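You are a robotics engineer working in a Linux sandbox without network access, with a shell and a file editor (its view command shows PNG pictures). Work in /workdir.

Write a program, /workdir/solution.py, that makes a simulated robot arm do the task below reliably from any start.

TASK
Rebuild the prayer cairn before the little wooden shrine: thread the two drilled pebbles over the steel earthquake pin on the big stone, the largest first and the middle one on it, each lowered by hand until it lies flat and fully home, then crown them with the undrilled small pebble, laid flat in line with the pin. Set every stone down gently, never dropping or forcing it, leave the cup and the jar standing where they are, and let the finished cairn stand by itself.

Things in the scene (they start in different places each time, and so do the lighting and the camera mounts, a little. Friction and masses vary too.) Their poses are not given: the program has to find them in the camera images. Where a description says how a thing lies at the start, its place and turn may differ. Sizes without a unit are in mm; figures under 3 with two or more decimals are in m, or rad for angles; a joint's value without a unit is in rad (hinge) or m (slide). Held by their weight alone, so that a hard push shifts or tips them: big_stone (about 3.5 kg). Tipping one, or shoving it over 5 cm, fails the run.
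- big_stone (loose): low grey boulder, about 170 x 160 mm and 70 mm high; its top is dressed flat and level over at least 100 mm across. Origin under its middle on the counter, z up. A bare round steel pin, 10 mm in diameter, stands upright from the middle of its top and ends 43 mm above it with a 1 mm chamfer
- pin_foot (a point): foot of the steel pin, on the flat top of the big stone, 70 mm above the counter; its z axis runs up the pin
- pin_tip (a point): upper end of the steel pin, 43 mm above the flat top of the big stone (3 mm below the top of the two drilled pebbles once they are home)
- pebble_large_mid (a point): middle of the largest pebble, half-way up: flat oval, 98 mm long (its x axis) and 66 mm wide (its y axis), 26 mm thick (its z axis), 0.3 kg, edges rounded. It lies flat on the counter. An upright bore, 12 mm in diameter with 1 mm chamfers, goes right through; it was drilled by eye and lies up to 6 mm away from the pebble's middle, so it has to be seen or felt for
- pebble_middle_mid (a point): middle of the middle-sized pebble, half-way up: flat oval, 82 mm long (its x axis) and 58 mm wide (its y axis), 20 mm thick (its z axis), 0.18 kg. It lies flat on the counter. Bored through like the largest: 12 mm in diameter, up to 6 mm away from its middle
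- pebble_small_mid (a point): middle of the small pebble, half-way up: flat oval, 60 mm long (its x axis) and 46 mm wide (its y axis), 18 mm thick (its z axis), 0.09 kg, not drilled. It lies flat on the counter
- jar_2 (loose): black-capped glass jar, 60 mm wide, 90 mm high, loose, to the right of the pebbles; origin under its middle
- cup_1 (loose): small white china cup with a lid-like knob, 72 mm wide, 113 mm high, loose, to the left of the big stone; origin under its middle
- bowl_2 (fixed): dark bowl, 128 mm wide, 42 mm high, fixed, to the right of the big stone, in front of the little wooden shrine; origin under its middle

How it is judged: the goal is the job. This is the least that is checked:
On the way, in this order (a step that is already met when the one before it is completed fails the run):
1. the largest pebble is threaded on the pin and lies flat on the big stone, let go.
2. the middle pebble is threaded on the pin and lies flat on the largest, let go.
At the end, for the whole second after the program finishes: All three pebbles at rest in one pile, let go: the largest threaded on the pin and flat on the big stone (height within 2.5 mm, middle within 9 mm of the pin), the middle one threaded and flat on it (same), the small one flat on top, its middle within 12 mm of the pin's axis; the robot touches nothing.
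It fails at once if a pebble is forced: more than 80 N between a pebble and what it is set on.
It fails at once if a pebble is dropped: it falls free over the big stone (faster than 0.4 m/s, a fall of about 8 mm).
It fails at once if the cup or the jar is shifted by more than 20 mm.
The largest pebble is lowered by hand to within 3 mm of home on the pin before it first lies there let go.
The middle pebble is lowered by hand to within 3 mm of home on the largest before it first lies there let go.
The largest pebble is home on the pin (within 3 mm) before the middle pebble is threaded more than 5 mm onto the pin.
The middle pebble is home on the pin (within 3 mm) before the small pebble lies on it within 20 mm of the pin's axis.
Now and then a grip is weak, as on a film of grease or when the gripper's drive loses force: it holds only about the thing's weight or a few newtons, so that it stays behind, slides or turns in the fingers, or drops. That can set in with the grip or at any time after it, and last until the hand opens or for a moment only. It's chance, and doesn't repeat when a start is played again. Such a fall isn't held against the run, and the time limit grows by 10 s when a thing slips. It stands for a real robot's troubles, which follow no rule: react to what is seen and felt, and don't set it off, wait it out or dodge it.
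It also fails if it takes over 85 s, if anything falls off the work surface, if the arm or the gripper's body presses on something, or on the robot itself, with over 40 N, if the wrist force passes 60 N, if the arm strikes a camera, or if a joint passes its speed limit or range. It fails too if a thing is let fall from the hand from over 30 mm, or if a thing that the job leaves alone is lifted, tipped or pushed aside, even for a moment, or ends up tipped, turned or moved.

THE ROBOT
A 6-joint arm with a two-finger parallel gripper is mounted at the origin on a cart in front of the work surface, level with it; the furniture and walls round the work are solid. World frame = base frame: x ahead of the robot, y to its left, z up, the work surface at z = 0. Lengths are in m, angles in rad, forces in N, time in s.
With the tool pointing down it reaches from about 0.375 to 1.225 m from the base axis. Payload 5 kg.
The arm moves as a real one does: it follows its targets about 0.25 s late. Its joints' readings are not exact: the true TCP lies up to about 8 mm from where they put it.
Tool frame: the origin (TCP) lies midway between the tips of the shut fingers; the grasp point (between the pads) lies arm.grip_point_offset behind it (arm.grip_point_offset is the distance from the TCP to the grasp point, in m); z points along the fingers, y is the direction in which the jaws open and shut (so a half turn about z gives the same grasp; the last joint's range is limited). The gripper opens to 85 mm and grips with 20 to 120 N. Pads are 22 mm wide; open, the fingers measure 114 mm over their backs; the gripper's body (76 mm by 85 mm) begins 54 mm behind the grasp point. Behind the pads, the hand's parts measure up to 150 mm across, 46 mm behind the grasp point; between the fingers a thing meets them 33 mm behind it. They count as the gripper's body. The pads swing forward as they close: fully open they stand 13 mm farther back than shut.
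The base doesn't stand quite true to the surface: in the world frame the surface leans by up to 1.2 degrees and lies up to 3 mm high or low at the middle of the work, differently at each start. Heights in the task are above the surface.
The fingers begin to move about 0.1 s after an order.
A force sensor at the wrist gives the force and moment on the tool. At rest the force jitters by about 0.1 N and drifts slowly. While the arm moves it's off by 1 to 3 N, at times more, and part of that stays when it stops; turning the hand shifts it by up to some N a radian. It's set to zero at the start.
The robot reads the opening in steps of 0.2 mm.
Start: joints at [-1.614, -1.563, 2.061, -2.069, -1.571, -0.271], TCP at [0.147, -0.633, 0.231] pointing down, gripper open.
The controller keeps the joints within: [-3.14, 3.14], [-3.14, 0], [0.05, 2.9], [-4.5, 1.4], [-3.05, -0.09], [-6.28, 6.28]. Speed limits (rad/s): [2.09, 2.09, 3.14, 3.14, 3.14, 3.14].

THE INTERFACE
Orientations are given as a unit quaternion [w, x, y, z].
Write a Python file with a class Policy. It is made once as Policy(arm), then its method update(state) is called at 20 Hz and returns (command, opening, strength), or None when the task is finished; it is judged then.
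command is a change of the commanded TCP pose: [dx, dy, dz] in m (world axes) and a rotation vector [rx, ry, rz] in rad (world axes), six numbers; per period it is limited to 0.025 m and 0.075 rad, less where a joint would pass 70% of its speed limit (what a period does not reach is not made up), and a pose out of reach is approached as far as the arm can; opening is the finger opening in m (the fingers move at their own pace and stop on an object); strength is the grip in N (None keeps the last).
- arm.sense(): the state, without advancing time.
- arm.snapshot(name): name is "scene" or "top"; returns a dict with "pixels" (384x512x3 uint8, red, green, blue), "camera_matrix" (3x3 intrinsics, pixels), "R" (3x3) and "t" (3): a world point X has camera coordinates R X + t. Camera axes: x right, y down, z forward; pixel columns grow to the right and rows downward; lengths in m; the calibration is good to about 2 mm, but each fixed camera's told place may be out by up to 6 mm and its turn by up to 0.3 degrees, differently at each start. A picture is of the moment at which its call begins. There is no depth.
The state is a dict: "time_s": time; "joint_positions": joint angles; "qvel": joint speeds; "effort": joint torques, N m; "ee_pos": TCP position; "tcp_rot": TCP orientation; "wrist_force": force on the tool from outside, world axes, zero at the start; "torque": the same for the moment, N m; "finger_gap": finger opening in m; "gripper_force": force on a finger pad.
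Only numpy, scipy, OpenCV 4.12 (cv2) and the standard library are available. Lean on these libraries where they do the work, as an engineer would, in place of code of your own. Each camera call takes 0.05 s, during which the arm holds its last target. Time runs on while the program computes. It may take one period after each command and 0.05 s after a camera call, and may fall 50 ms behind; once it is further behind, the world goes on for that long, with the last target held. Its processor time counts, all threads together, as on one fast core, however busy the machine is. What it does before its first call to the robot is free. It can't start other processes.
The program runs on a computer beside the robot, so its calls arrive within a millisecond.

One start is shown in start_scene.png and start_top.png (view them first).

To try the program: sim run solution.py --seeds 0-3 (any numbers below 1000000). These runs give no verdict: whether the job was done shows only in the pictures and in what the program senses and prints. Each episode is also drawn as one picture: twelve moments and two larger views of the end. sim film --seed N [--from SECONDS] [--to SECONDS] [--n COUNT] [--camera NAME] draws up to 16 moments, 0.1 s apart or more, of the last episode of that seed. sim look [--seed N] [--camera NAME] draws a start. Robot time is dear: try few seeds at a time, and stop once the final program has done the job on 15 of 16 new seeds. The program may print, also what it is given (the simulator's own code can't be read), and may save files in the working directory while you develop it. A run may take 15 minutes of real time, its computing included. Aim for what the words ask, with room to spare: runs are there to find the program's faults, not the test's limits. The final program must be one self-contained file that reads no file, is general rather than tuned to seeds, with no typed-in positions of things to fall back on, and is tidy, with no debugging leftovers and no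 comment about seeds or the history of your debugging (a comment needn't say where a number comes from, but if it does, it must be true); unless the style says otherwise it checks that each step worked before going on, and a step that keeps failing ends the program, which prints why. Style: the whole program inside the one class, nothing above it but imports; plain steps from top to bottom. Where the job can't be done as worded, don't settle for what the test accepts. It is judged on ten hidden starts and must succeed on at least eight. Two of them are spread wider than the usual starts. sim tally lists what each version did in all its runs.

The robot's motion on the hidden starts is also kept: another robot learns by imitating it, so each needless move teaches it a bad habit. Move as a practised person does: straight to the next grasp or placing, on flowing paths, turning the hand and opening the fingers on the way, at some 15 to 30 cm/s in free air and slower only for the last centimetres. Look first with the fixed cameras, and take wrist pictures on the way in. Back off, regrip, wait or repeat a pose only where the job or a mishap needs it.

View /workdir/start_scene.png

View /workdir/start_top.png

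```bash
cd /workdir; ls -la; sim --help; sim run --help; sim look --help; sim film --help; nproc; python3 -c "import cv2, scipy, numpy; print(cv2.__version__, scipy.__version__, numpy.__version__)"
```

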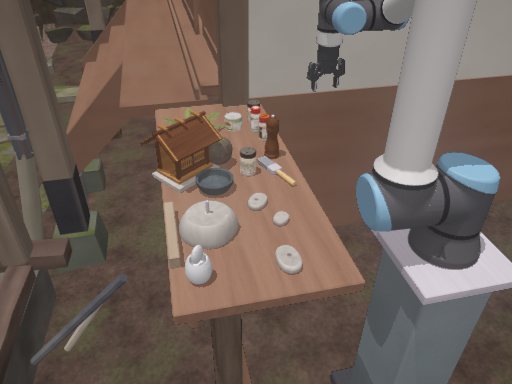

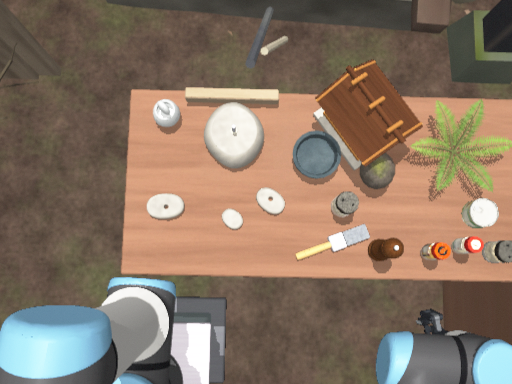

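```text
total 520
drwxr-xr-x  3 agent agent   4096 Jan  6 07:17 .
drwxr-xr-x 23 root  root    4096 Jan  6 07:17 ..
drwxr-xr-x  2 agent agent   4096 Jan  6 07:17 pics
-rw-r--r--  1 agent agent 236657 Jan  1  1970 start_scene.png
-rw-r--r--  1 agent agent 280909 Jan  1  1970 start_top.png
usage: sim [-h] {run,look,film,tally} ...

positional arguments:
  {run,look,film,tally}

options:
  -h, --help            show this help message and exit
usage: sim run [-h] [--seeds SEEDS] [--film] program

positional arguments:
  program

options:
  -h, --help     show this help message and exit
  --seeds SEEDS
  --film
usage: sim look [-h] [--seed SEED] [--camera CAMERA]

options:
  -h, --help       show this help message and exit
  --seed SEED
  --camera CAMERA
usage: sim film [-h] [--seed SEED] [--from START] [--to STOP] [--n N]
                [--camera CAMERA]

options:
  -h, --help       show this help message and exit
  --seed SEED
  --from START
  --to STOP
  --n N
  --camera CAMERA
4
4.12.0 1.16.1 2.3.5
```

```bash
cd /workdir; mkdir -p d; cat > grab.py <<'E'
import numpy as np, pickle, time, os
class Policy:
    def __init__(s, arm):
        s.arm=arm
        d={n:arm.snapshot(n) for n in ("scene","top")}
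        d['top2']=arm.snapshot('top')
        d['state']=arm.sense(); d['off']=arm.grip_point_offset
        k=len([f for f in os.listdir('d') if f.startswith('g')])
        pickle.dump(d,open('d/g%d_%d.pkl'%(k,os.getpid()),'wb'))
        print(k,d['state'],d['off'],[a for a in dir(arm) if a[0]!='_'])
        for n in ("scene","top"): print(d[n]['camera_matrix'],d[n]['R'],-d[n]['R'].T@d[n]['t'])
    def update(s,st): return None
E
sim run grab.py --seeds 0-7; ls d pics
```

```text
seed 0: ran (1.45 s)
  peaks (forces smoothed over 0.04 s; joint_speed as a share of its limit): {'wrist_N': 0.02, 'joint_speed': 0.0}
  printed:
    0 {'time_s': 0.15, 'joint_positions': array([-1.61400198, -1.56329914,  2.06119945, -2.06879978, -1.57080056,
           -0.27099935]), 'qvel': array([-0.00014467,  0.00173206, -0.00370772, -0.00158645, -0.00088428,
           -0.00169513]), 'effort': array([-2.98102175e-01, -4.16041105e+01, -4.14680616e+01, -4.13095542e+00,
           -2.64172297e-02,  1.84292135e-02]), 'ee_pos': array([ 0.14678516, -0.63322989,  0.23134593]), 'tcp_rot': array([ 4.29698803e-05,  7.82888485e-01, -6.22162050e-01,  2.86019429e-05]), 'wrist_force': array([-0.01873315,  0.04885115, -0.05689245]), 'torque': array([-0.00823752,  0.00344025,  0.01115199]), 'gripper_force': 0.0, 'finger_gap': 0.08536} 0.0187 ['MotionError', 'grip_point_offset', 'sense', 'snapshot']
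    [[422.73125298   0.         250.6616798 ]
     [  0.         422.73125298 187.40016634]
     [  0.           0.           1.        ]] [[-0.96357985  0.26707637 -0.013568  ]
     [ 0.16371392  0.54902224 -0.81961718]
     [-0.21145125 -0.79198787 -0.57275089]] [0.74880496 0.74184665 0.81378719]
    [[538.981293     0.         251.33571001]
     [  0.         538.981293   188.91686573]
     [  0.           0.           1.        ]] [[ 0.00261    -0.99995716 -0.00888121]
     [-0.98695784 -0.00114635 -0.16097488]
     [ 0.16095781  0.00918552 -0.98691854]] [ 0.30493376 -0.23986114  1.39331177]
seed 1: ran (1.45 s)
  peaks (forces smoothed over 0.04 s; joint_speed as a share of its limit): {'wrist_N': 0.03, 'joint_speed': 0.0}
  printed:
    1 {'time_s': 0.15, 'joint_positions': array([-1.6140012 , -1.56330066,  2.06119917, -2.06880034, -1.57080082,
           -0.27100057]), 'qvel': array([ 0.00028335, -0.00181698, -0.00169667, -0.00066664,  0.00142122,
            0.00294808]), 'effort': array([ 7.55032104e-01, -4.24801543e+01, -4.11923018e+01, -4.06728920e+00,
            4.71959404e-02,  1.11579432e-02]), 'ee_pos': array([ 0.14678556, -0.63323001,  0.23134712]), 'tcp_rot': array([ 4.39976427e-05,  7.82889108e-01, -6.22161267e-01,  2.91898784e-05]), 'wrist_force': array([ 0.06565227, -0.01215224, -0.0023707 ]), 'torque': array([ 0.00891244, -0.00096482,  0.00031395]), 'gripper_force': 0.0, 'finger_gap': 0.08536} 0.0187 ['MotionError', 'grip_point_offset', 'sense', 'snapshot']
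    [[422.73125298   0.         250.6616798 ]
     [  0.         422.73125298 187.40016634]
     [  0.           0.           1.        ]] [[-0.97314808  0.22973692  0.01427477]
     [ 0.12014776  0.55987641 -0.81981883]
     [-0.19633476 -0.79609004 -0.57244503]] [0.77794421 0.77010685 0.79721362]
    [[538.981293     0.         251.33571001]
     [  0.         538.981293   188.91686573]
     [  0.           0.           1.        ]] [[-0.0190602  -0.99980318  0.00550526]
     [-0.99252157  0.01825679 -0.12069638]
     [ 0.12057212 -0.00776459 -0.9926742 ]] [ 0.32720466 -0.23352291  1.38897884]
seed 2: ran (1.45 s)
  peaks (forces smoothed over 0.04 s; joint_speed as a share of its limit): {'wrist_N': 0.03, 'joint_speed': 0.0}
  printed:
    2 {'time_s': 0.15, 'joint_positions': array([-1.61400084, -1.56330056,  2.06119879, -2.06880103, -1.57080021,
           -0.27099965]), 'qvel': array([-0.00113463,  0.00132979, -0.00079947,  0.00085696,  0.00112569,
            0.00068535]), 'effort': array([-5.69780185e-01, -4.13777750e+01, -4.15502514e+01, -4.10723424e+00,
           -2.80213513e-02, -1.34240977e-02]), 'ee_pos': array([ 0.14678595, -0.63323039,  0.23134738]), 'tcp_rot': array([ 4.42116300e-05,  7.82888934e-01, -6.22161486e-01,  2.97171456e-05]), 'wrist_force': array([-0.05071628,  0.01860762,  0.04677694]), 'torque': array([0.00144973, 0.0021531 , 0.00068533]), 'gripper_force': 0.0, 'finger_gap': 0.08536} 0.0187 ['MotionError', 'grip_point_offset', 'sense', 'snapshot']
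    [[422.73125298   0.         250.6616798 ]
     [  0.         422.73125298 187.40016634]
     [  0.           0.           1.        ]] [[-0.97255393  0.23261353  0.0054585 ]
     [ 0.13232908  0.57225765 -0.809327  ]
     [-0.19138408 -0.78639184 -0.58733296]] [0.74098743 0.7392263  0.8227236 ]
    [[538.981293     0.         251.33571001]
     [  0.         538.981293   188.91686573]
     [  0.           0.           1.        ]] [[-0.02907079 -0.99934949 -0.02134222]
     [-0.98659991  0.03211616 -0.15996616]
     [ 0.16054753  0.01640589 -0.98689176]] [ 0.28552308 -0.26218969  1.41333978]
seed 3: ran (1.45 s)
  peaks (forces smoothed over 0.04 s; joint_speed as a share of its limit): {'wrist_N': 0.04, 'joint_speed': 0.0}
  printed:
    3 {'time_s': 0.15, 'joint_positions': array([-1.61399873, -1.56330021,  2.06120017, -2.06880033, -1.57080115,
           -0.27100041]), 'qvel': array([ 1.09869929e-03,  1.72403340e-03, -4.74133165e-05, -6.16597100e-04,
            4.25182202e-03,  1.63630433e-03]), 'effort': array([-1.04611096e+00, -4.19206391e+01, -4.13887960e+01, -4.09912651e+00,
           -1.01914326e-01, -2.87892094e-02]), 'ee_pos': array([ 0.14678705, -0.6332291 ,  0.23134621]), 'tcp_rot': array([ 4.35030173e-05,  7.82889824e-01, -6.22160365e-01,  2.86251471e-05]), 'wrist_force': array([ 0.01728838, -0.04656409, -0.11079947]), 'torque': array([-0.0056682 ,  0.00781609,  0.00747961]), 'gripper_force': 0.0, 'finger_gap': 0.08536} 0.0187 ['MotionError', 'grip_point_offset', 'sense', 'snapshot']
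    [[422.73125298   0.         250.6616798 ]
     [  0.         422.73125298 187.40016634]
     [  0.           0.           1.        ]] [[-0.97227281  0.23384555 -0.00135508]
     [ 0.13636702  0.56225438 -0.81564334]
     [-0.18997266 -0.79321263 -0.57855347]] [0.73719704 0.75751921 0.82121067]
    [[538.981293     0.         251.33571001]
     [  0.         538.981293   188.91686573]
     [  0.           0.           1.        ]] [[-0.01224051 -0.99987028 -0.01046871]
     [-0.98641081  0.01378988 -0.16371789]
     [ 0.16384102  0.00832246 -0.98645165]] [ 0.2778252  -0.25109184  1.40310557]
seed 4: ran (1.45 s)
  peaks (forces smoothed over 0.04 s; joint_speed as a share of its limit): {'wrist_N': 0.03, 'joint_speed': 0.0}
  printed:
    6 {'time_s': 0.15, 'joint_positions': array([-1.61399891, -1.56330099,  2.06120132, -2.06879928, -1.57080145,
           -0.27100004]), 'qvel': array([-0.00229923,  0.00052546, -0.00179912, -0.00081594,  0.00129359,
           -0.00066622]), 'effort': array([ 6.15006836e-01, -4.27421889e+01, -4.11727588e+01, -4.04460353e+00,
            2.26105736e-02, -2.23884060e-02]), 'ee_pos': array([ 0.1467869 , -0.63322814,  0.23134586]), 'tcp_rot': array([ 4.30156705e-05,  7.82889657e-01, -6.22160575e-01,  2.80849453e-05]), 'wrist_force': array([ 0.06578513, -0.0214647 ,  0.08152703]), 'torque': array([ 0.01007897, -0.00329193,  0.00503392]), 'gripper_force': 0.0, 'finger_gap': 0.08536} 0.0187 ['MotionError', 'grip_point_offset', 'sense', 'snapshot']
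    [[422.73125298   0.         250.6616798 ]
     [  0.         422.73125298 187.40016634]
     [  0.           0.           1.        ]] [[-0.97373378  0.22698911  0.01784554]
     [ 0.11541991  0.55964494 -0.8206557 ]
     [-0.19626707 -0.79704045 -0.57114425]] [0.76958042 0.77593756 0.8208691 ]
    [[538.981293     0.         251.33571001]
     [  0.         538.981293   188.91686573]
     [  0.           0.           1.        ]] [[-0.03254126 -0.9994406   0.00771746]
     [-0.98792278  0.03099396 -0.15181555]
     [ 0.15149143 -0.01256453 -0.98837871]] [ 0.32268677 -0.23194967  1.38776665]
seed 5: ran (1.45 s)
  peaks (forces smoothed over 0.04 s; joint_speed as a share of its limit): {'wrist_N': 0.03, 'joint_speed': 0.0}
  printed:
    5 {'time_s': 0.15, 'joint_positions': array([-1.61399976, -1.5632984 ,  2.0611995 , -2.06880068, -1.570801  ,
           -0.27100129]), 'qvel': array([-0.00058093,  0.0030315 , -0.00139574,  0.00044664,  0.0013947 ,
           -0.00295421]), 'effort': array([-5.03261457e-01, -4.11374703e+01, -4.16571348e+01, -4.12023363e+00,
           -2.64510750e-03,  1.13776662e-02]), 'ee_pos': array([ 0.14678643, -0.63322983,  0.23134554]), 'tcp_rot': array([ 4.31410303e-05,  7.82889782e-01, -6.22160419e-01,  2.84562817e-05]), 'wrist_force': array([-0.09958065, -0.10210857,  0.06780434]), 'torque': array([-0.00099435, -0.00120686, -0.00285082]), 'gripper_force': 0.0, 'finger_gap': 0.08536} 0.0187 ['MotionError', 'grip_point_offset', 'sense', 'snapshot']
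    [[422.73125298   0.         250.6616798 ]
     [  0.         422.73125298 187.40016634]
     [  0.           0.           1.        ]] [[-0.97458664  0.2239148  -0.0065603 ]
     [ 0.13229767  0.55169751 -0.82348478]
     [-0.18077113 -0.80342518 -0.56730043]] [0.75572592 0.76459147 0.81792368]
    [[538.981293     0.         251.33571001]
     [  0.         538.981293   188.91686573]
     [  0.           0.           1.        ]] [[-0.01968227 -0.99967464 -0.01622408]
     [-0.98554797  0.02212977 -0.16794488]
     [ 0.16824927  0.01268407 -0.98566287]] [ 0.28136375 -0.2609199   1.41168971]
seed 6: ran (1.45 s)
  peaks (forces smoothed over 0.04 s; joint_speed as a share of its limit): {'wrist_N': 0.03, 'joint_speed': 0.0}
  printed:
    4 {'time_s': 0.15, 'joint_positions': array([-1.6139996 , -1.56329982,  2.0612009 , -2.06880186, -1.57080038,
           -0.27100169]), 'qvel': array([-4.09616316e-04, -1.45472802e-03, -7.85369182e-05,  8.28172710e-04,
           -3.52663438e-03, -1.95770279e-03]), 'effort': array([ 5.14459901e-01, -4.22281120e+01, -4.12819715e+01, -4.10309267e+00,
            4.46450373e-02,  1.97669423e-02]), 'ee_pos': array([ 0.14678672, -0.6332293 ,  0.2313457 ]), 'tcp_rot': array([ 4.34434014e-05,  7.82889954e-01, -6.22160202e-01,  2.90596640e-05]), 'wrist_force': array([ 0.06904483,  0.00990788, -0.07753033]), 'torque': array([0.00925079, 0.0008378 , 0.00248685]), 'gripper_force': 0.0, 'finger_gap': 0.08536} 0.0187 ['MotionError', 'grip_point_offset', 'sense', 'snapshot']
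    [[422.73125298   0.         250.6616798 ]
     [  0.         422.73125298 187.40016634]
     [  0.           0.           1.        ]] [[-0.96865056  0.24838892 -0.00436426]
     [ 0.14436285  0.54850593 -0.82359007]
     [-0.20217682 -0.79840102 -0.56716871]] [0.77804734 0.77584141 0.82769262]
    [[538.981293     0.         251.33571001]
     [  0.         538.981293   188.91686573]
     [  0.           0.           1.        ]] [[ 0.02362467 -0.9997085  -0.00497938]
     [-0.98994494 -0.02269852 -0.13962017]
     [ 0.13946644  0.00822779 -0.99019262]] [ 0.30880683 -0.26030113  1.41878652]
seed 7: ran (1.45 s)
  peaks (forces smoothed over 0.04 s; joint_speed as a share of its limit): {'wrist_N': 0.03, 'joint_speed': 0.0}
  printed:
    7 {'time_s': 0.15, 'joint_positions': array([-1.61399973, -1.5633001 ,  2.06119924, -2.06880056, -1.57080056,
           -0.270998  ]), 'qvel': array([-2.99690836e-03,  1.57924706e-04, -7.56968132e-04, -2.29037610e-05,
            6.55115647e-04, -7.94787813e-04]), 'effort': array([ -0.89573269, -41.15019125, -41.56698413,  -4.1339001 ,
            -0.0615321 ,  -0.05448311]), 'ee_pos': array([ 0.14678657, -0.63322986,  0.23134675]), 'tcp_rot': array([ 4.37554043e-05,  7.82888767e-01, -6.22161696e-01,  2.91748626e-05]), 'wrist_force': array([-0.05042879, -0.02906226, -0.15658344]), 'torque': array([-0.00058414,  0.00744478, -0.00136044]), 'gripper_force': 0.0, 'finger_gap': 0.08536} 0.0187 ['MotionError', 'grip_point_offset', 'sense', 'snapshot']
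    [[422.73125298   0.         250.6616798 ]
     [  0.         422.73125298 187.40016634]
     [  0.           0.           1.        ]] [[-0.97506525  0.22146036 -0.01424988]
     [ 0.13708172  0.55057011 -0.82345684]
     [-0.17451749 -0.80487755 -0.56719995]] [0.72702978 0.744402   0.81678229]
    [[538.981293     0.         251.33571001]
     [  0.         538.981293   188.91686573]
     [  0.           0.           1.        ]] [[-0.01578318 -0.99983655  0.00881865]
     [-0.98798881  0.01423902 -0.15386799]
     [ 0.15371727 -0.01114125 -0.98805206]] [ 0.29259029 -0.24857026  1.38223671]
8 run
d:
g0_879.pkl
g1_880.pkl
g2_882.pkl
g3_883.pkl
g4_921.pkl
g5_918.pkl
g6_915.pkl
g7_924.pkl

pics:
```

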